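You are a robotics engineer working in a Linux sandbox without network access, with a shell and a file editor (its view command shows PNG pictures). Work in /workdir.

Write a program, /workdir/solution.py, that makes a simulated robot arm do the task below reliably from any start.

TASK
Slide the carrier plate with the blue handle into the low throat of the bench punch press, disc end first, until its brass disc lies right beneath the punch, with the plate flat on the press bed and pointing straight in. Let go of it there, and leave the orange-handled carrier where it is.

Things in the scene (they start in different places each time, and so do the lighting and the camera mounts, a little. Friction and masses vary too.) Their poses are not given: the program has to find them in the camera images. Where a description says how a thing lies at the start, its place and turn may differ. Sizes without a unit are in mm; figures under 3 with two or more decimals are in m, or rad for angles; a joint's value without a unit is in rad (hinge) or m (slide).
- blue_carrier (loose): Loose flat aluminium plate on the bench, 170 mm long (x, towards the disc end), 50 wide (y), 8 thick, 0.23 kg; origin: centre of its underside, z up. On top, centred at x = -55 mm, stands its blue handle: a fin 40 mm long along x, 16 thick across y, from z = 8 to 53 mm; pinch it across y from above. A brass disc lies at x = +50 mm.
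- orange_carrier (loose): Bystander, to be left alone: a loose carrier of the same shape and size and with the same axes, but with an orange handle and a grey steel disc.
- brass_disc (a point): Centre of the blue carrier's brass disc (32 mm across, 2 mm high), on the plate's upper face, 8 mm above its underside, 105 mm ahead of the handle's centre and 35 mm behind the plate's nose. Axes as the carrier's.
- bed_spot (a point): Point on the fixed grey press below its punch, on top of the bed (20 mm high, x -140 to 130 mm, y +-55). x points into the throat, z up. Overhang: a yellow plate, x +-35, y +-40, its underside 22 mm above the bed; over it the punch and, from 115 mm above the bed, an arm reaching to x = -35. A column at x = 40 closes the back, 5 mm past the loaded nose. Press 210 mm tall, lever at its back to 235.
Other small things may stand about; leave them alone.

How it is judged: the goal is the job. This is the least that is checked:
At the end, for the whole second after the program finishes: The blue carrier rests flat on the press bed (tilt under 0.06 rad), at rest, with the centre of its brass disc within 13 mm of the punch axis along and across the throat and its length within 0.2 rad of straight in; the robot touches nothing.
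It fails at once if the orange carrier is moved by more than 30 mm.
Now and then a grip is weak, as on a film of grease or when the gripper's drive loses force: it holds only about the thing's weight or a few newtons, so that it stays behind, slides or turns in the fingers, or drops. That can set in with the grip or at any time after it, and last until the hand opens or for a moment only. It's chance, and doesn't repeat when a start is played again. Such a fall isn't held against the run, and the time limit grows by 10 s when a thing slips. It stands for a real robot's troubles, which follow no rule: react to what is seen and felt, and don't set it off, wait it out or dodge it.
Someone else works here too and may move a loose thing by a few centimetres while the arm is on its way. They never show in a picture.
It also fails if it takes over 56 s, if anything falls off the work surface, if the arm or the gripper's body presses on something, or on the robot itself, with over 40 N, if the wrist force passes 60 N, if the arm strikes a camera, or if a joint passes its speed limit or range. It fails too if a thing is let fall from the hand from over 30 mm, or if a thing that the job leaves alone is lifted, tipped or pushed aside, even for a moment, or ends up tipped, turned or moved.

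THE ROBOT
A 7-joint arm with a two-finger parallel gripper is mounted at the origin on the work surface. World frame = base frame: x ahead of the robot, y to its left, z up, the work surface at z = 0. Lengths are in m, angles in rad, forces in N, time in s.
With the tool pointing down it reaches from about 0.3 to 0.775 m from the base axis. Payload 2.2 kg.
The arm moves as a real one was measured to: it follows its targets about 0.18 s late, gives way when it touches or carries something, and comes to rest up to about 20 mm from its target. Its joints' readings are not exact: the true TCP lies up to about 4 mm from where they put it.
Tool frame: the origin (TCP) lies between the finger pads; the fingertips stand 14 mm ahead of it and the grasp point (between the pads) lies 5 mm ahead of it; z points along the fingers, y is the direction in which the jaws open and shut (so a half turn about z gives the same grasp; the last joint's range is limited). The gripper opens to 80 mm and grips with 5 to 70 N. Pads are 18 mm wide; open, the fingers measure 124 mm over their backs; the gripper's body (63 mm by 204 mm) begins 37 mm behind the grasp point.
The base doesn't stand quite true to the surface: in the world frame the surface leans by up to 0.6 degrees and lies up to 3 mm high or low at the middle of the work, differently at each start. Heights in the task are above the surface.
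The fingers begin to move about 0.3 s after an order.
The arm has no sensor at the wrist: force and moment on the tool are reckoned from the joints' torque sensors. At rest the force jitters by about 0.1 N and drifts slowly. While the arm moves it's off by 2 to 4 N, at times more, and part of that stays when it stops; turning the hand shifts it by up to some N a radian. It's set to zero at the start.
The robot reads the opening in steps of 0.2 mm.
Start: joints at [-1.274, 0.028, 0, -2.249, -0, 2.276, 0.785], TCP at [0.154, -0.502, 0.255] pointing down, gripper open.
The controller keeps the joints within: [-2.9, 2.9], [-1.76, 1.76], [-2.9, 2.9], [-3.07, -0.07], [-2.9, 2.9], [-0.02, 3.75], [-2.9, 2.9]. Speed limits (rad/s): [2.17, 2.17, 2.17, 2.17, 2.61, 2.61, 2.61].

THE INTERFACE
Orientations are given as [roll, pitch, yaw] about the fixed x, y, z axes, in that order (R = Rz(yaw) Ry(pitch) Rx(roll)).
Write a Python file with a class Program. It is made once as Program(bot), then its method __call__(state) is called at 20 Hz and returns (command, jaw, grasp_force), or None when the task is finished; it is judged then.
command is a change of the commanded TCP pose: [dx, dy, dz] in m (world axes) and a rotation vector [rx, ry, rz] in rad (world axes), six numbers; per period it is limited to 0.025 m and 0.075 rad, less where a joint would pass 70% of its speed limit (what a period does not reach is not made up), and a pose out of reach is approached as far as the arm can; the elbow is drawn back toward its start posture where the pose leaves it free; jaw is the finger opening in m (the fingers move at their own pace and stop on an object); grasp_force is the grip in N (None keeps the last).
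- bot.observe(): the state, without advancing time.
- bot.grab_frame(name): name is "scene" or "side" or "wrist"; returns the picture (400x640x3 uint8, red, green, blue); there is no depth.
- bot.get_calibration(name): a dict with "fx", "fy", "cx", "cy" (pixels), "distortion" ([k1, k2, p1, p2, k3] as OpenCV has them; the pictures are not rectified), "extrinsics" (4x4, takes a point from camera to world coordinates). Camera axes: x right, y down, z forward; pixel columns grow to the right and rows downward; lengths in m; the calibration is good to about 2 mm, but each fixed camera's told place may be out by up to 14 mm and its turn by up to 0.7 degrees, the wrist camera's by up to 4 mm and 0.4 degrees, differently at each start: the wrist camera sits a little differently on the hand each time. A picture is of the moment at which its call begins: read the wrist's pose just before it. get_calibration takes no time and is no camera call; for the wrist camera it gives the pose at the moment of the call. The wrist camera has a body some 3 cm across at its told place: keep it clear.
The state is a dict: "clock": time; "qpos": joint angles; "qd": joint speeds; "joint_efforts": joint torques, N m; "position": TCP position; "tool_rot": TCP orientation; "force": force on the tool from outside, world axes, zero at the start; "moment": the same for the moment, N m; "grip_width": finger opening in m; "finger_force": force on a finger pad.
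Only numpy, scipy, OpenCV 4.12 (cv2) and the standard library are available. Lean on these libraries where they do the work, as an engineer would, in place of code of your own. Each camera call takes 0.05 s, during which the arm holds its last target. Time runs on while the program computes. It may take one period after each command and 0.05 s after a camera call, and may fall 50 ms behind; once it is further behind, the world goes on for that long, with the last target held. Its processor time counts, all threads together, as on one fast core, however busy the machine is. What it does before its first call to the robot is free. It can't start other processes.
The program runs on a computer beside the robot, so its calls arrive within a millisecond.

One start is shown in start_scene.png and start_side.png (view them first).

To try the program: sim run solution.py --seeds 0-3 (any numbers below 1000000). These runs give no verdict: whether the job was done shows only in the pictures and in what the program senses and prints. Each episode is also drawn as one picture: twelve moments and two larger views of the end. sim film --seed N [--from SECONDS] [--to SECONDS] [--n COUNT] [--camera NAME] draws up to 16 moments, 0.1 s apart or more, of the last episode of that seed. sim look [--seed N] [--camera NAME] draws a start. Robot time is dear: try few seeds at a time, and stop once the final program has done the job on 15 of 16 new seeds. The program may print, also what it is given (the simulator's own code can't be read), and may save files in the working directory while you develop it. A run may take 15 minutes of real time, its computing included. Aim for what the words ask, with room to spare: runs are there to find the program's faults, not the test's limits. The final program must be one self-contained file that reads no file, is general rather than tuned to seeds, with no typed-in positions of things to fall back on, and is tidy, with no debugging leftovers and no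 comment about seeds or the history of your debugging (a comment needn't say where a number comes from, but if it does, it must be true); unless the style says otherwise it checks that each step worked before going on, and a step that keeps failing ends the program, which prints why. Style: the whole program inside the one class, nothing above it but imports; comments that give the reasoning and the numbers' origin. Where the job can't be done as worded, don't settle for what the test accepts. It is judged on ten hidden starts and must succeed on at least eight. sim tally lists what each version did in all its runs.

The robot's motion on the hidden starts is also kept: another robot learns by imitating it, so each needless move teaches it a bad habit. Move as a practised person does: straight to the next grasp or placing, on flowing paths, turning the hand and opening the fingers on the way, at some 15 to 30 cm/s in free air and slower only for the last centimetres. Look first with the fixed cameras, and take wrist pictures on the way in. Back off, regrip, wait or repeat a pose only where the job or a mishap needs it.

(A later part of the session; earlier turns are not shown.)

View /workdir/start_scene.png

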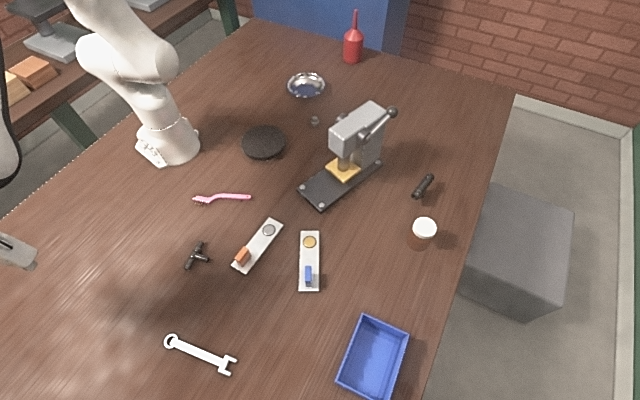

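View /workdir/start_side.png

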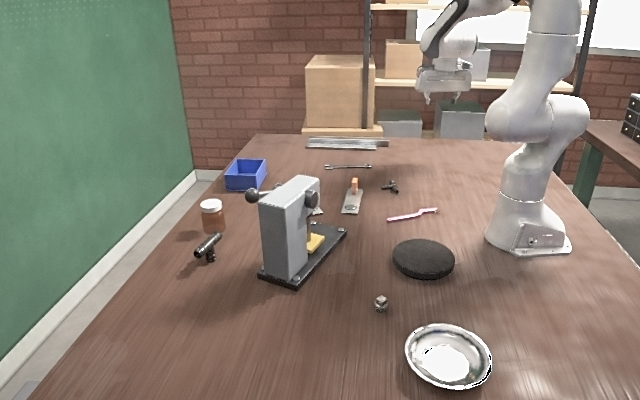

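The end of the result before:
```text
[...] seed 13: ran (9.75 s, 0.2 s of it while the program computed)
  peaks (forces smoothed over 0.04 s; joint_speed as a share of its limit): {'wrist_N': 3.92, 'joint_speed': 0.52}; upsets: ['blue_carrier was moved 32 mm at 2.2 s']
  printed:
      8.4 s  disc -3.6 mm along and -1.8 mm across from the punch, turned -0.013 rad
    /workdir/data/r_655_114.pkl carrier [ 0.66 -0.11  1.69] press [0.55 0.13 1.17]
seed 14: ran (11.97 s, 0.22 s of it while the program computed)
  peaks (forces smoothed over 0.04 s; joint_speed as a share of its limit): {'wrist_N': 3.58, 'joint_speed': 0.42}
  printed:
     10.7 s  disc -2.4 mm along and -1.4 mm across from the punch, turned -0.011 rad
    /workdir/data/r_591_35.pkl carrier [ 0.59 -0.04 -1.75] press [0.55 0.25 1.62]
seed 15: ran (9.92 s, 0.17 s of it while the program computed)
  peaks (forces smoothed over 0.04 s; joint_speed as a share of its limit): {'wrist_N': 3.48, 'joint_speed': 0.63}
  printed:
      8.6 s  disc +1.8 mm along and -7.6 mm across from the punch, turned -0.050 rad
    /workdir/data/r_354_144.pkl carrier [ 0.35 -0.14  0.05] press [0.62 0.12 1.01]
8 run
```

```bash
cd /workdir; python3 show.py 409_45 l | cut -c1-185; echo; python3 show.py 354_144 l 2.4 9| cut -c1-185; python3 show.py 613_46 l 6.5 9| cut -c1-185;  python3 show.py 613_46 f 6.5 9| cut -c1-185
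```

```text
0.16 grasp [ 154 -500  248    0    0  188] aim [256 454   0   0 -20 443] err [-1 -1  0  0  0 -1] bias [0 0 0 0 0 0] F [0 0 0] 81 0 [0.   0.   2.28 0.79]
0.31 grasp [ 159 -490  248    0   -1  198] aim [250 444   0   0 -19 433] err [ -6 -11   0   0   0 -11] bias [0 0 0 0 0 0] F [0 0 0] 81 0 [0.   0.   2.28 0.79]
0.46 grasp [ 169 -473  248    0   -2  214] aim [241 428   0   0 -18 417] err [-13 -25  -2   0   1 -23] bias [ 0  0  1  0  0 -1] F [-2 -2  0] 81 0 [ 0.   -0.    2.28  0.75]
0.61 grasp [ 178 -456  248    0   -2  230] aim [231 411   0   0 -18 401] err [-14 -33  -6   0   0 -27] bias [-1  3  4  0  1 -1] F [-2  0 -2] 70 0 [0.01 0.   2.28 0.65]
0.76 grasp [ 187 -440  248    0   -3  246] aim [222 394   0   0 -17 384] err [-12 -33  -6  -1   1 -28] bias [-3  6  7  0  1  0] F [-1 -3 -3] 57 0 [0.02 0.   2.28 0.53]
0.91 grasp [ 197 -423  248    0   -4  262] aim [213 378   0   0 -16 368] err [-11 -31  -2  -1   2 -28] bias [-5  6  6  1  0  1] F [-1  0 -1] 56 0 [0.03 0.   2.28 0.4 ]
1.06 grasp [ 206 -407  248    0   -4  279] aim [203 361   0   0 -16 352] err [-12 -28   1  -1   2 -27] bias [-6  5  4  1  0  1] F [ 0 -1 -2] 56 0 [ 0.04 -0.    2.28  0.27]
1.21 grasp [ 215 -390  248    0   -5  295] aim [194 345   0   0 -15 336] err [-14 -27   1   0   2 -27] bias [-5  4  4  1 -1  1] F [-1  1 -1] 56 0 [ 0.05 -0.01  2.28  0.15]
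1.36 grasp [ 225 -373  248    0   -6  311] aim [185 328   0   0 -14 320] err [-15 -27  -1   0   2 -27] bias [-5  4  5  1  0  1] F [-2  2 -2] 56 0 [ 0.06 -0.02  2.28  0.03]
1.51 grasp [ 234 -357  248    0   -7  327] aim [175 311   0   0 -13 304] err [-14 -28  -2  -1   1 -27] bias [-6  4  6  1  0  1] F [-2  1 -2] 56 0 [ 0.06 -0.03  2.28 -0.09]
1.66 grasp [ 244 -340  248    0   -7  343] aim [166 295   0   0 -13 287] err [-14 -27  -1  -1   2 -27] bias [-7  4  6  2 -1  1] F [-3  2 -3] 56 0 [ 0.07 -0.04  2.28 -0.21]
1.81 grasp [ 253 -324  248    0   -8  359] aim [157 278   0   0 -12 271] err [-15 -27   1  -1   2 -27] bias [-7  3  5  2 -1  1] F [-3  2 -3] 56 0 [ 0.07 -0.05  2.28 -0.32]
1.96 grasp [ 262 -307  244    0   -9  376] aim [147 262  -4   0 -11 255] err [-16 -26   5  -1   2 -27] bias [-6  2  5  2 -1  1] F [-4  1 -1] 56 0 [ 0.08 -0.06  2.28 -0.43]
2.11 grasp [ 272 -290  238    0   -9  392] aim [138 245  -5   0 -11 239] err [-16 -26  10   0   2 -27] bias [-6  2  5  2 -1  1] F [-4  2 -2] 56 0 [ 0.08 -0.07  2.3  -0.54]
2.26 grasp [ 281 -274  231    0  -10  408] aim [129 228  -5   0 -10 223] err [-16 -26  11   0   2 -27] bias [-6  2  5  2 -1  1] F [-4  3 -1] 56 0 [ 0.08 -0.08  2.33 -0.65]
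2.41 grasp [ 290 -257  223    0  -11  424] aim [119 212  -5   0  -9 206] err [-16 -26  11   0   2 -27] bias [-6  1  5  2 -2  1] F [-7  5 -1] 56 0 [ 0.08 -0.09  2.36 -0.76]
2.56 grasp [ 300 -241  216    0  -12  440] aim [110 195  -5   0  -8 190] err [-16 -26  11   0   2 -27] bias [-6  1  6  2 -2  1] F [-7  3 -2] 56 0 [ 0.09 -0.1   2.4  -0.86]
2.71 grasp [ 309 -224  208    0  -12  457] aim [101 179  -5   0  -8 174] err [-16 -26  12   0   2 -27] bias [-6  1  6  1 -2  1] F [-6  3 -1] 56 0 [ 0.09 -0.11  2.44 -0.96]
2.86 grasp [ 318 -207  201    0  -13  473] aim [ 91 162  -5   0  -7 158] err [-16 -27  12   0   2 -27] bias [-6  0  6  1 -2  1] F [-5  3 -2] 56 0 [ 0.09 -0.12  2.48 -1.07]
3.01 grasp [ 328 -191  194    0  -14  489] aim [ 82 145  -5   0  -6 142] err [-17 -26  13   1   2 -27] bias [-5  0  5  1 -2  1] F [-6  2 -1] 56 0 [ 0.09 -0.13  2.52 -1.17]
3.16 grasp [ 337 -174  186    0  -14  505] aim [ 73 129  -5   0  -6 126] err [-18 -26  15   1   1 -27] bias [-4 -1  4  1 -2  1] F [-6  2 -3] 56 0 [ 0.09 -0.14  2.57 -1.27]
3.31 grasp [ 346 -158  179    0  -15  521] aim [ 63 112  -5   0  -5 109] err [-19 -25  17   1   1 -27] bias [-2 -2  2  0 -2  1] F [-8  1 -5] 56 0 [ 0.09 -0.15  2.61 -1.38]
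3.51 grasp [ 360 -136  170    0  -16  543] aim [60 81 -2  0 -4 87] err [-20 -24  16   1   0 -27] bias [-1 -3  0  0 -1  1] F [-6  0 -1] 56 0 [ 0.09 -0.15  2.68 -1.52]
3.66 grasp [ 371 -122  163    0  -17  559] aim [49 66 -5  0 -3 71] err [-22 -25  14   0   1 -29] bias [ 0 -2 -1  0 -1  3] F [-7  1 -1] 56 0 [ 0.09 -0.16  2.72 -1.62]
3.86 grasp [ 384 -103  153    0  -18  578] aim [36 50 -5  0 -2 52] err [-21 -23  14   0   1 -26] bias [ 1 -3  0  0 -1  1] F [-6 -3 -3] 56 0 [ 0.07 -0.16  2.8  -1.79]
4.06 grasp [391 -90 142   0 -18 595] aim [10 28 -5  0 -2 36] err [-16 -17  14   0   1 -21] bias [ 5 -3  0  0 -1  1] F [-6  2 -1] 56 0 [ 0.05 -0.15  2.86 -1.96]
4.26 grasp [394 -79 134   0 -19 608] aim [ 6 18 -2  0 -1 23] err [-10 -13  12   0   1 -17] bias [ 7 -4 -1  0 -1  1] F [-7 -1 -1] 56 0 [ 0.03 -0.08  2.91 -2.14]
4.41 grasp [396 -73 122   0 -19 616] aim [  4  12 -20   0  -1  15] err [ -7 -12  16   0   1 -15] bias [ 7 -3 -1  0 -1  1] F [-8  0  0] 56 0 [ 0.01 -0.03  2.94 -2.28]
4.61 grasp [398 -66 100   0 -20 624] aim [  1   5 -34   0   0   6] err [ -5 -10  27   0   1 -11] bias [ 7 -2  0  0 -1  2] F [-6 -2  1] 56 0 [ 0.01  0.07  2.99 -2.45]
4.81 grasp [399 -61  76   0 -20 629] aim [  0   1 -34   0   0   1] err [-5 -8 33  0  0 -7] bias [ 9 -1 -3  0 -1  2] F [-6 -2  0] 56 0 [ 0.03  0.22  3.06 -2.65]
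5.01 grasp [399 -60  55   0 -20 631] aim [  0   0 -16   0   0   0] err [-2 -2 30  0  0 -2] bias [ 9 -2 -5  0 -1  2] F [-6 -2  1] 56 0 [ 0.12  0.31  3.14 -2.77]
5.16 grasp [399 -59  45   0 -20 631] aim [ 0  0 -6  0  0  0] err [-1  0 21  0  1  0] bias [ 9 -3 -5  0 -1  1] F [-6 -2 -1] 56 0 [ 0.18  0.31  3.2  -2.79]
5.36 grasp [400 -59  41   0 -20 631] aim [ 0  0 -1  0  0  0] err [-1 -2  5  0  1 -1] bias [ 9 -1 -2  0 -2  2] F [-6 -2 -1] 56 0 [ 0.22  0.31  3.26 -2.8 ]
5.51 grasp [400 -59  40   0 -20 631] aim [0 0 0 0 0 0] err [ 0 -2 -1  0  1  0] bias [ 9  0 -1  0 -2  2] F [-6 -4 -2] 56 0 [ 0.22  0.29  3.28 -2.8 ]
5.66 grasp [400 -59  40   0 -20 631] aim [0 0 0 0 0 0] err [ 1 -1 -1  0  0  1] bias [ 8  0 -1  0 -2  1] F [-6 -3 -1] 50 0 [ 0.22  0.28  3.28 -2.8 ]
5.81 grasp [400 -59  40   0 -20 631] aim [0 0 0 0 0 0] err [ 2  0 -1  0  0  2] bias [ 7  0 -1  0 -2  1] F [-6 -4 -2] 35 0 [ 0.22  0.28  3.28 -2.8 ]
5.96 grasp [400 -59  40   0 -20 631] aim [0 0 0 0 0 0] err [ 2  0 -1  0  0  2] bias [ 6 -1  0  0 -2  0] F [-6 -4 -2] 20 0 [ 0.22  0.27  3.28 -2.8 ]
6.16 carry [400 -59  66   0 -20 631] aim [ 0  0 48  0  0  0] err [  3   1 -27   0   0   1] bias [ 5 -1  0  0 -2  0] F [-6 -3 -4] 16 59 [ 0.22  0.26  3.28 -2.78]
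6.36 carry [400 -59  90   0 -20 630] aim [ 283   16   24    0    0 -469] err [  5   1 -44   0   0   2] bias [ 3 -1  8  0 -2  0] F [-6 -3 -8] 16 59 [ 0.22  0.25  3.26 -2.76]
6.56 carry [410 -58 106   0 -20 613] aim [ 272   18    8    0    0 -453] err [ -1  -2 -34   1   0  17] bias [-3 -1 15 -1 -2  0] F [-5 -2 -8] 16 59 [ 0.21  0.23  3.16 -2.72]
6.71 carry [420 -57 112   0 -20 597] aim [ 258   27    2    0    0 -437] err [ -9  -5 -14   0   0  28] bias [-5  1 12 -1 -2  0] F [-5 -3 -6] 16 59 [ 0.17  0.12  3.09 -2.58]
6.91 carry [433 -56 114   0 -20 575] aim [ 241   35    0    0    0 -415] err [-21  -2  -2   0  -1  38] bias [ 1  1  8  0 -1 -7] F [-6 -3 -6] 16 59 [ 0.13 -0.09  3.06 -2.28]
7.11 carry [445 -54 114   0 -20 554] aim [ 224   41    0    0    0 -393] err [-35  -1  -3   0   0  45] bias [ 11  -1  11  -1  -1 -14] F [-6 -4 -5] 16 59 [ 0.09 -0.27  3.04 -1.98]
7.31 carry [457 -51 114   0 -20 532] aim [ 208   45    0    0    0 -372] err [-40  -3   0   0   0  50] bias [ 18  -1  10  -1  -2 -17] F [-8 -1 -6] 16 59 [ 0.06 -0.38  3.   -1.7 ]
7.46 carry [466 -49 114   0 -20 516] aim [ 195   50    0    0    0 -356] err [-37  -4   3   0   0  52] bias [ 20   0   7  -1  -2 -21] F [-8 -1 -5] 16 59 [ 0.04 -0.44  2.95 -1.49]
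7.66 carry [478 -46 114   0 -20 494] aim [ 178   53    0    0    0 -334] err [-32  -5   2   0   1  51] bias [ 21  -1   7  -1  -2 -22] F [-8  0 -5] 16 59 [ 0.01 -0.48  2.87 -1.21]
7.86 carry [489 -42 114   0 -20 473] aim [ 163   56    0    0    0 -312] err [-29  -6   0   0   1  49] bias [ 22  -1   8  -1  -2 -22] F [-8  0 -5] 16 59 [-0.02 -0.48  2.79 -0.96]
8.06 carry [500 -38 114   0 -20 451] aim [ 148   56    0    0    0 -291] err [-27  -9  -1  -1   0  49] bias [ 22   0   9   0  -2 -23] F [-8  0 -6] 16 59 [-0.03 -0.46  2.71 -0.74]
8.21 carry [508 -35 114   0 -20 435] aim [ 136   57    0    0    0 -275] err [-24 -10   0   0  -1  49] bias [ 23   1   8   0  -1 -23] F [-10   2  -5] 16 59 [-0.04 -0.43  2.65 -0.6 ]
8.41 carry [519 -30 114   0 -20 413] aim [ 121   57    0    0    0 -253] err [-22 -10   0   0   0  47] bias [ 22   1   8   0  -2 -23] F [-8  2 -6] 16 59 [-0.05 -0.36  2.58 -0.41]
8.61 carry [529 -25 114   0 -20 392] aim [ 107   56    0    0    0 -231] err [-21 -10   0   0   0  44] bias [ 23   1   8   0  -2 -22] F [-8  4 -5] 16 59 [-0.06 -0.29  2.5  -0.22]
8.81 carry [539 -19 114   0 -20 370] aim [  95   53    0    0    0 -210] err [-19 -11  -1   0   0  43] bias [ 22   2   9   0  -2 -22] F [-6  3 -4] 16 59 [-0.07 -0.23  2.44 -0.05]
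8.96 carry [546 -15 114   0 -20 354] aim [  84   52    0    0    0 -194] err [-17 -11  -1   0   0  43] bias [ 23   2   9   0  -2 -24] F [-5  3 -6] 16 59 [-0.08 -0.18  2.39  0.08]
9.16 carry [555  -9 114   0 -20 332] aim [  72   49    0    0    0 -172] err [-15 -11  -1   0   0  41] bias [ 22   2   9   0  -2 -23] F [-4  3 -3] 16 59 [-0.09 -0.11  2.34  0.26]
9.36 carry [564  -3 114   0 -20 311] aim [  60   45    0    0    0 -150] err [-14 -11  -1   0   0  39] bias [ 22   3  10   0  -2 -22] F [-4  4 -5] 16 59 [-0.1  -0.03  2.3   0.45]
9.56 carry [572   4 114   0 -20 289] aim [  49   39    0    0    0 -129] err [-13 -11  -1   0   0  38] bias [ 21   3  10   0  -2 -22] F [-3  1 -5] 16 59 [-0.11  0.03  2.27  0.63]
9.71 carry [578   9 114   0 -20 273] aim [  41   36    0    0    0 -113] err [-12 -11  -1   0   0  38] bias [ 21   4  10   0  -2 -24] F [-4  1 -4] 16 59 [-0.12  0.08  2.25  0.76]
9.91 carry [589  16 114   0 -20 251] aim [ 46  31   0   0   0 -94] err [-13 -11  -1   0   0  36] bias [ 21   4  11   0  -2 -23] F [-2  1 -4] 16 59 [-0.12  0.14  2.24  0.96]
10.11 carry [599  23 114   0 -20 230] aim [ 32  26   0   0   0 -73] err [-14 -11   0   0   0  33] bias [ 21   4  11   0  -2 -22] F [-2  1 -5] 16 59 [-0.12  0.21  2.24  1.15]
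10.31 carry [607  30 114   0 -20 210] aim [ 22  20   0   0   0 -53] err [-13 -10   1   1  -1  31] bias [ 22   4  11   0  -1 -23] F [-2  0 -5] 16 59 [-0.13  0.26  2.24  1.34]
10.46 carry [612  35 114   0 -20 198] aim [ 16  16   0   0   0 -41] err [-12  -9   1   1  -1  28] bias [ 24   4  10  -1  -1 -24] F [-1  1 -5] 16 59 [-0.13  0.29  2.25  1.48]
10.66 carry [615  42 110   0 -20 183] aim [  6  14  -1   0   0 -27] err [-6 -9  4  1  0 24] bias [ 23   4  11  -1  -1 -23] F [-2 -1 -5] 16 59 [-0.13  0.32  2.3   1.65]
10.86 carry [618  48 108   0 -20 172] aim [  5   8  -3   0   0 -15] err [-2 -8  2  1  0 20] bias [ 22   5  10  -1  -1 -23] F [-1 -1 -4] 16 59 [-0.13  0.35  2.33  1.79]
11.06 carry [621  53  92   0 -20 164] aim [  2   3 -15   0   0  -6] err [ 0 -7 16  0  0 16] bias [ 20   5  11  -2  -2 -23] F [-1 -2 -4] 16 59 [-0.13  0.37  2.36  1.9 ]
11.21 carry [622  55  77   0 -20 160] aim [  1   1 -17   0   0  -2] err [ 1 -5 25  0  0 13] bias [ 18   6  11  -1  -2 -23] F [-2 -2 -2] 16 59 [-0.12  0.39  2.39  1.96]
11.41 slide [622  64  65   0 -20 159] aim [ 1 76 -4  0  0  0] err [ -1 -10  18   0   1   8] bias [ 19   6   9  -1  -2 -23] F [-1 -2 -3] 16 59 [-0.11  0.41  2.45  2.01]
11.61 slide [622  88  63   0 -20 159] aim [ 0 50 -1  0  0  0] err [ -2 -27   1   0   1   5] bias [ 21   3  12  -2  -3 -23] F [-1 -3 -4] 16 59 [-0.09  0.41  2.49  2.04]
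11.81 slide [622 112  62   0 -20 159] aim [ 0 28  0  0  0  0] err [ -3 -32  -2   0   0   5] bias [ 23   5  14  -2  -2 -23] F [-2 -3 -6] 16 59 [-0.06  0.41  2.51  2.07]
11.96 slide [622 125  61   0 -20 159] aim [ 0 14  0  0  0  0] err [ -2 -27   1   0  -1   4] bias [ 23   6  13  -2  -1 -23] F [-1 -5 -6] 16 59 [-0.05  0.41  2.51  2.09]
12.16 slide [622 136  60   0 -20 159] aim [0 3 0 0 0 0] err [ -2 -13   5   0  -1   4] bias [ 24   4  10  -2  -1 -23] F [-1 -2 -5] 16 59 [-0.03  0.39  2.51  2.14]
12.36 slide [622 143  58   0 -20 158] aim [ 0  2 -1  0  0  0] err [-2 -7  4  0  0  5] bias [ 25   3   9  -2  -1 -23] F [ 0 -1 -4] 16 59 [-0.02  0.38  2.52  2.17]
12.56 slide [622 145  57   0 -20 158] aim [0 0 0 0 0 0] err [-1 -5  0  0  0  5] bias [ 25   6  11  -2  -1 -23] F [ 0 -3  0] 16 59 [-0.02  0.37  2.53  2.19]
12.71 slide [622 145  57   0 -20 158] aim [0 0 0 0 0 0] err [ 0 -3  1  0  0  5] bias [ 24   7  11  -2  -1 -23] F [ 0 -3 -3] 16 59 [-0.01  0.36  2.53  2.2 ]
12.91 slide [621 145  57   0 -20 158] aim [0 0 0 0 0 0] err [0 1 0 0 0 5] bias [ 24   5  10  -2  -1 -23] F [-1 -4 -4] 16 59 [-0.01  0.36  2.53  2.21]
13.11 slide [621 145  57   0 -20 158] aim [0 0 0 0 0 0] err [0 2 0 0 0 5] bias [ 25   4  10  -2  -1 -23] F [-1 -3 -3] 16 59 [-0.    0.35  2.53  2.22]
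13.31 relea [621 145  57   0 -20 158] aim [0 0 0 0 0 0] err [ 1 -1  0  0  0  5] bias [ 24   4  10  -2  -1 -23] F [-1 -3 -4] 16 59 [0.01 0.34 2.53 2.22]
13.46 relea [621 145  57   0 -20 158] aim [0 0 0 0 0 0] err [ 1 -1  0  0  0  5] bias [ 24   4  10  -2  -1 -23] F [-2 -3 -4] 16 59 [0.01 0.34 2.53 2.22]
13.61 relea [621 145  57   0 -20 158] aim [0 0 0 0 0 0] err [ 1 -1  0  0  0  5] bias [ 24   4  10  -2  -1 -23] F [-2 -3 -4] 16 59 [0.02 0.33 2.53 2.23]
13.76 relea [621 142  60   0 -20 158] aim [  0 -17  57   0   0   0] err [ 2  3 -2  0  0  5] bias [ 24   4  10  -2  -1 -23] F [-2 -4 -3] 27 0 [0.03 0.33 2.54 2.23]
13.91 relea [621 132  79   0 -20 158] aim [ 0 -7 38  0  0  0] err [  3  13 -20   0   0   5] bias [ 22   5   9  -1  -1 -23] F [-2 -3 -3] 41 0 [0.03 0.32 2.54 2.23]
14.06 relea [621 127  95   0 -20 158] aim [ 0 -2 22  0  0  0] err [  6  12 -31  -1   0   4] bias [ 19   4  10  -1  -1 -23] F [-1 -3 -4] 54 0 [0.03 0.31 2.54 2.23]
14.21 relea [621 126 107   0 -20 158] aim [ 0 -1 10  0  0  0] err [ 10   6 -28  -2   0   4] bias [ 15   3  15   0  -1 -23] F [ 0 -1 -5] 56 0 [0.04 0.3  2.51 2.23]
14.36 relea [621 125 114   0 -20 158] aim [0 0 3 0 0 0] err [ 10   2 -15  -1  -1   4] bias [ 11   3  14   0  -1 -23] F [ 1 -2 -5] 56 0 [0.04 0.3  2.47 2.23]

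2.42 grasp [ 353 -154  103    0  -20    5] aim [  3   6 -43   0   0  -3] err [-12 -16  32  -1   1   9] bias [ 1 -1 -1  0 -1 -2] F [ 0 -3  3] 56 0 [0.52 0.57 2.87 2.85]
2.62 grasp [ 355 -148   76    0  -20    3] aim [  0   1 -38   0   0   0] err [-14 -15  46  -1   2   8] bias [ 6  4 -8  0 -2 -5] F [ 0 -4  0] 56 0 [0.74 0.61 2.92 2.88]
2.83 grasp [ 356 -147   55    0  -20    3] aim [  0   0 -16   0   0   0] err [-14 -18  59  -1   1   6] bias [ 13  14 -26   1  -2  -8] F [-1 -5  3] 56 0 [0.77 0.63 2.97 2.88]
2.98 grasp [ 356 -147   45    0  -20    3] aim [ 0  0 -6  0  0  0] err [-10 -11  58  -1  -1   4] bias [ 15  17 -43   2  -1 -10] F [ 0 -5  4] 56 0 [0.65 0.65 3.05 2.88]
3.17 grasp [ 356 -146   39    0  -20    3] aim [ 0  0 -1  0  0  0] err [-8  0 32 -1  0  3] bias [ 17  12 -49   2  -1 -10] F [ 1 -3  2] 56 0 [0.57 0.67 3.18 2.88]
3.38 grasp [ 355 -146   38    0  -20    3] aim [0 0 0 0 0 0] err [-6 -2  8  2  1 -1] bias [ 20  13 -45   0  -2  -9] F [ 0 -3  1] 56 0 [0.54 0.67 3.25 2.88]
3.52 grasp [ 355 -146   38    0  -20    3] aim [0 0 0 0 0 0] err [-3 -5  3  2  1 -2] bias [ 20  16 -42  -1  -2  -7] F [-1 -4  2] 56 0 [0.54 0.67 3.26 2.88]
3.67 grasp [ 355 -146   38    0  -20    3] aim [0 0 0 0 0 0] err [ 0 -4  4  1  0 -1] bias [ 18  17 -44  -1  -2  -7] F [-3 -4  2] 54 0 [0.54 0.67 3.27 2.88]
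3.83 grasp [ 355 -146   38    0  -20    3] aim [0 0 0 0 0 0] err [ 2 -1  5  1  0  0] bias [ 17  16 -46  -1  -2  -8] F [-2 -3  2] 40 0 [0.54 0.67 3.27 2.88]
3.98 grasp [ 355 -146   38    0  -20    3] aim [0 0 0 0 0 0] err [ 2 -1  5  0  0  0] bias [ 16  16 -47  -1  -2  -8] F [-3 -3  2] 25 1 [0.54 0.67 3.27 2.88]
4.17 carry [ 355 -146   57    0  -20    3] aim [ 0  0 60  0  0  0] err [  2  -2 -15   0   0   0] bias [ 15  17 -49  -1  -2  -8] F [-3 -2  2] 16 59 [0.53 0.67 3.28 2.88]
4.38 carry [ 355 -146   85    0  -20    3] aim [ 0  0 33  0  0  0] err [  2  -2 -40   0   0   0] bias [ 15  18 -46  -1  -2  -8] F [-2 -3 -3] 16 59 [0.52 0.67 3.26 2.88]
4.53 carry [ 366 -143   99    0  -20    9] aim [162  53  18   0   0  89] err [ -9  -7 -45   0   1  -6] bias [ 14  20 -34  -1  -3  -8] F [-2 -3 -3] 16 59 [0.46 0.69 3.21 2.88]
4.72 carry [ 401 -129  113    0  -20   29] aim [120  50   5   0   0  69] err [-42 -21 -40  -2   2 -22] bias [ 15  24 -23   0  -4  -9] F [-1 -4 -3] 16 59 [0.25 0.69 3.13 2.88]
4.92 carry [ 433 -114  117    0  -20   48] aim [81 44  1  0  0 50] err [-53 -19 -22  -1   1 -28] bias [ 23  21 -18   1  -4  -6] F [ 0 -2 -1] 16 59 [0.11 0.61 3.03 2.88]
5.12 carry [458 -99 117   0 -20  64] aim [53 32  0  0  0 34] err [-47 -17  -5   0   0 -26] bias [ 28  19 -21   0  -3  -4] F [ 0 -3  0] 16 59 [0.1  0.53 2.92 2.81]
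5.28 carry [473 -89 118   0 -20  74] aim [35 25  0  0  0 24] err [-37 -21   4  -1  -1 -21] bias [ 31  21 -26   0  -3  -3] F [ 0 -4 -1] 16 59 [0.1  0.49 2.86 2.72]
5.47 carry [488 -77 118   0 -20  85] aim [18 15  0  0  0 13] err [-27 -21  -1  -1   0 -17] bias [ 32  26 -26   1  -3  -2] F [-1 -3  1] 16 59 [0.11 0.44 2.82 2.64]
5.67 carry [498 -67 107   0 -20  92] aim [  6   7 -22   0   0   5] err [-17 -14   3   0   0 -12] bias [ 33  25 -19   1  -3  -2] F [ 1 -1 -2] 16 59 [0.13 0.41 2.78 2.57]
5.88 carry [503 -61  86   0 -20  97] aim [  1   1 -20   0   0   1] err [-9 -9 22  0  0 -7] bias [ 33  24 -18   1  -3  -2] F [-2 -3  0] 16 59 [0.15 0.4  2.77 2.51]
6.03 carry [504 -60  74   0 -20  98] aim [ 0  0 -9  0  0  0] err [-6 -5 25  0  0 -4] bias [ 34  25 -22   1  -3  -1] F [ 0 -3  1] 16 59 [0.15 0.4  2.77 2.48]
6.22 slide [516 -40  67   0 -20  98] aim [43 70 -1  0  0  0] err [-17 -22  11   2   0  -1] bias [ 37  25 -23  -1  -3  -1] F [-1 -1  1] 16 59 [0.16 0.4  2.79 2.45]
6.47 slide [533 -15  68   0 -20  98] aim [37 51  1  0  0  0] err [-16 -29  -1   0   0   2] bias [ 35  28 -21   0  -3  -3] F [-1 -2  3] 16 60 [0.17 0.39 2.82 2.45]
6.62 slide [544   0  68   0 -20  98] aim [26 37  0  0  0  0] err [-16 -28   1  -1  -1   2] bias [ 34  30 -23   1  -2  -4] F [ 0 -3  2] 16 60 [0.17 0.38 2.82 2.5 ]
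6.83 slide [556  18  65   0 -20  97] aim [13 18 -1  0  0  0] err [-16 -18   3  -1  -1   1] bias [ 34  24 -23   1  -2  -4] F [ 0 -1  3] 16 60 [0.16 0.35 2.82 2.59]
7.03 slide [564  30  66   0 -20  97] aim [3 5 0 0 0 0] err [-10 -14   1  -1  -1   1] bias [ 34  24 -24   1  -2  -4] F [ 0 -3  5] 16 60 [0.15 0.33 2.82 2.64]
7.22 slide [567  35  66   0 -20  97] aim [0 1 0 0 0 0] err [ -3 -10   1  -1  -1   1] bias [ 34  27 -25   2  -1  -4] F [ 0 -5  5] 16 60 [0.14 0.32 2.8  2.67]
7.38 slide [567  36  66   0 -20  96] aim [0 0 0 0 0 0] err [ 1 -5  1  0 -1  1] bias [ 32  28 -25   2  -1  -4] F [ 0 -5  4] 16 60 [0.14 0.31 2.8  2.69]
7.58 relea [567  36  66   0 -20  96] aim [0 0 0 0 0 0] err [ 2  0  1  0 -1  0] bias [ 32  28 -25   2  -1  -4] F [ 0 -4  5] 16 60 [0.14 0.31 2.8  2.71]
7.72 relea [567  36  66   0 -20  96] aim [0 0 0 0 0 0] err [ 2  0  1  0 -1  0] bias [ 32  28 -25   2  -1  -4] F [ 0 -4  5] 16 60 [0.14 0.31 2.8  2.71]
7.88 relea [567  36  66   0 -20  96] aim [0 0 0 0 0 0] err [2 0 0 0 0 0] bias [ 32  28 -25   2  -1  -4] F [ 0 -3  4] 22 0 [0.13 0.31 2.8  2.71]
8.03 relea [561  27  82   0 -20  96] aim [-6 -8 44  0  0  0] err [  6   9 -18   0   0   0] bias [ 33  27 -23   1  -1  -4] F [ 0 -2  3] 36 0 [0.13 0.31 2.8  2.71]
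8.18 relea [557  22 100   0 -20  96] aim [-2 -2 27  0  0  0] err [ 11  11 -34   0   0   0] bias [ 32  27 -21   1  -2  -4] F [ 0 -1  2] 51 0 [0.13 0.31 2.8  2.71]
8.32 relea [556  20 113   0 -20  96] aim [-1 -1 13  0  0  0] err [ 13   7 -35   0   0  -1] bias [ 26  25 -15   1  -2  -4] F [ 1 -1  1] 56 0 [0.12 0.31 2.77 2.71]
8.47 relea [556  19 122   0 -20  96] aim [0 0 5 0 0 0] err [ 14   3 -23   0   0  -1] bias [ 20  24 -14   1  -1  -3] F [ 1 -2  1] 56 0 [0.12 0.31 2.72 2.71]
6.56 carry [597  71  69   1 -20 110] aim [ 0  0 -7  0  0  0] err [-5 -5 29  0  0  4] bias [ 1  1  5 -1 -1 -2] F [0 1 1] 16 60 [0.08 0.29 2.64 2.62]
6.71 slide [604  84  64   1 -20 109] aim [32 62 -2  0  0  0] err [-13 -15  17   0   0   2] bias [ 4  1  4 -1 -1 -3] F [0 1 0] 16 60 [0.08 0.3  2.68 2.65]
6.91 slide [615 106  61   1 -20 109] aim [22 43 -1  0  0  0] err [-23 -29   1   0   1   0] bias [ 9  2  8 -1 -2 -2] F [-1  0 -2] 16 60 [0.08 0.3  2.71 2.67]
7.11 slide [625 126  59   1 -20 110] aim [11 23 -1  0  0  0] err [-17 -27   2  -1  -1  -1] bias [10  3  8 -1 -1 -2] F [ 0  0 -3] 16 60 [0.08 0.3  2.71 2.71]
7.31 slide [632 141  60   1 -20 109] aim [ 2  6  1  0  0 -1] err [-10 -17   4  -1  -2   0] bias [ 8  0  4  0  0 -1] F [0 0 0] 16 60 [0.07 0.3  2.7  2.75]
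7.46 slide [633 146  60   1 -20 109] aim [1 2 0 0 0 0] err [-7 -9  1  0 -1  0] bias [ 9 -1  4  0  0 -1] F [-1  2  0] 16 60 [0.06 0.29 2.68 2.77]
7.66 relea [634 147  60   1 -20 108] aim [0 0 0 0 0 0] err [-1 -4 -1  0 -1  0] bias [ 9  1  5  0  0 -1] F [-3  1  0] 16 60 [0.04 0.29 2.67 2.79]
7.81 relea [634 147  60   1 -20 108] aim [0 0 0 0 0 0] err [ 1 -2 -1  0  0  0] bias [ 9  1  5  0  0 -1] F [-2  1 -1] 16 60 [0.04 0.29 2.66 2.8 ]
7.96 relea [634 147  60   1 -20 108] aim [0 0 0 0 0 0] err [ 1 -2 -1  0  0  0] bias [ 9  1  5  0  0 -1] F [-2  0 -1] 16 60 [0.04 0.29 2.66 2.8 ]
8.11 relea [632 145  63   1 -20 108] aim [ -8 -15  57   0   0   0] err [ 4  1 -2 -1  0  0] bias [ 8  1  5  0  0 -1] F [-2  1  0] 27 0 [0.03 0.29 2.66 2.8 ]
8.26 relea [627 135  82   1 -20 108] aim [-3 -6 38  0  0  0] err [ 10  10 -20  -1  -1   0] bias [ 5  2  4  0  0 -1] F [-2  2  0] 41 0 [0.03 0.29 2.66 2.8 ]
8.41 relea [625 131  98   1 -20 108] aim [-1 -2 22  0  0  0] err [ 13  11 -32  -1   0   0] bias [ 2  1  6  0  0 -1] F [-1  3 -1] 54 0 [0.03 0.29 2.65 2.8 ]
8.56 relea [624 130 110   1 -20 108] aim [ 0 -1 10  0  0  0] err [ 14   8 -29   0   0  -1] bias [-4 -2 10  0  0 -1] F [-1  3  0] 56 0 [0.02 0.29 2.62 2.8 ]
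8.71 relea [624 130 117   1 -20 108] aim [0 0 3 0 0 0] err [ 10   4 -15   0  -1  -1] bias [-6 -3  9  0  1  0] F [-1  2  1] 56 0 [0.02 0.29 2.59 2.8 ]
17 6.51 carry car [595.1  68.5 101.7  -0.1   0.2 116.2] q0.58 [ 4.  -1.2 -1.8 -0.8 19.6  0.3]
17 6.51 carry car [594.2  65.9 102.8  -0.1   0.5 116.2] q0.64 [ 1.5 -1.5 -0.2 -0.8 19.8  0.3]
17 6.51 carry bed [686.3 243.5  16.8   0.   -0.  109.7] q0.75 
18 6.76 slide car [592.9  73.   73.9   0.1   0.6 110.9] q0.58 [ 4.  -1.2 -1.8 -0.7 19.6  0.3]
18 6.76 slide car [591.9  70.3  75.3   0.1   0.7 110.9] q0.67 [ 1.5 -1.5  0.1 -0.8 19.7  0.3]
18 6.76 slide bed [687.5 245.9  15.9   0.    0.  110. ] q0.80 
19 7.01 slide car [601.   89.5  58.8   0.2   0.4 109.3] q0.53 [ 4.  -1.2 -1.8 -0.7 19.6  0.3]
19 7.01 slide car [599.9  86.8  60.2   0.2   0.5 109.3] q0.64 [ 1.5 -1.5  0.1 -0.8 19.7  0.3]
19 7.01 slide bed [686.8 246.2  16.2   0.   -0.  110.2] q0.86 
20 7.26 slide car [621.8 121.4  63.3  -1.1  -1.6 109.1] q0.54 [ 4.  -1.3 -1.8 -0.8 19.6  0.3]
20 7.26 slide car [620.6 118.5  64.9  -1.1  -2.  109.1] q0.67 [ 1.2 -1.5  0.4 -0.8 19.2  0.3]
20 7.26 slide bed [685.6 244.   18.6   0.1  -0.1 109. ] q0.93 
21 7.51 slide car [631.3 142.6  58.9  -0.1  -0.9 109.2] q0.55 [ 4.  -1.3 -1.8 -0.8 19.6  0.3]
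21 7.51 slide car [630.2 139.9  60.2  -0.1  -1.  109.2] q0.64 [ 1.4 -1.5  0.1 -0.8 19.4  0.3]
21 7.51 slide bed [685.4 243.9  18.7   0.    0.  108.8] q0.93 
22 8.76 relea car [636.9 144.7  59.4  -0.    0.  108.2] q0.70 [  2.7   1.5 -50.4  -0.6  20.1   0.6]
22 8.76 relea bed [685.6 242.5  17.9  -0.    0.  108.6] q0.76
```

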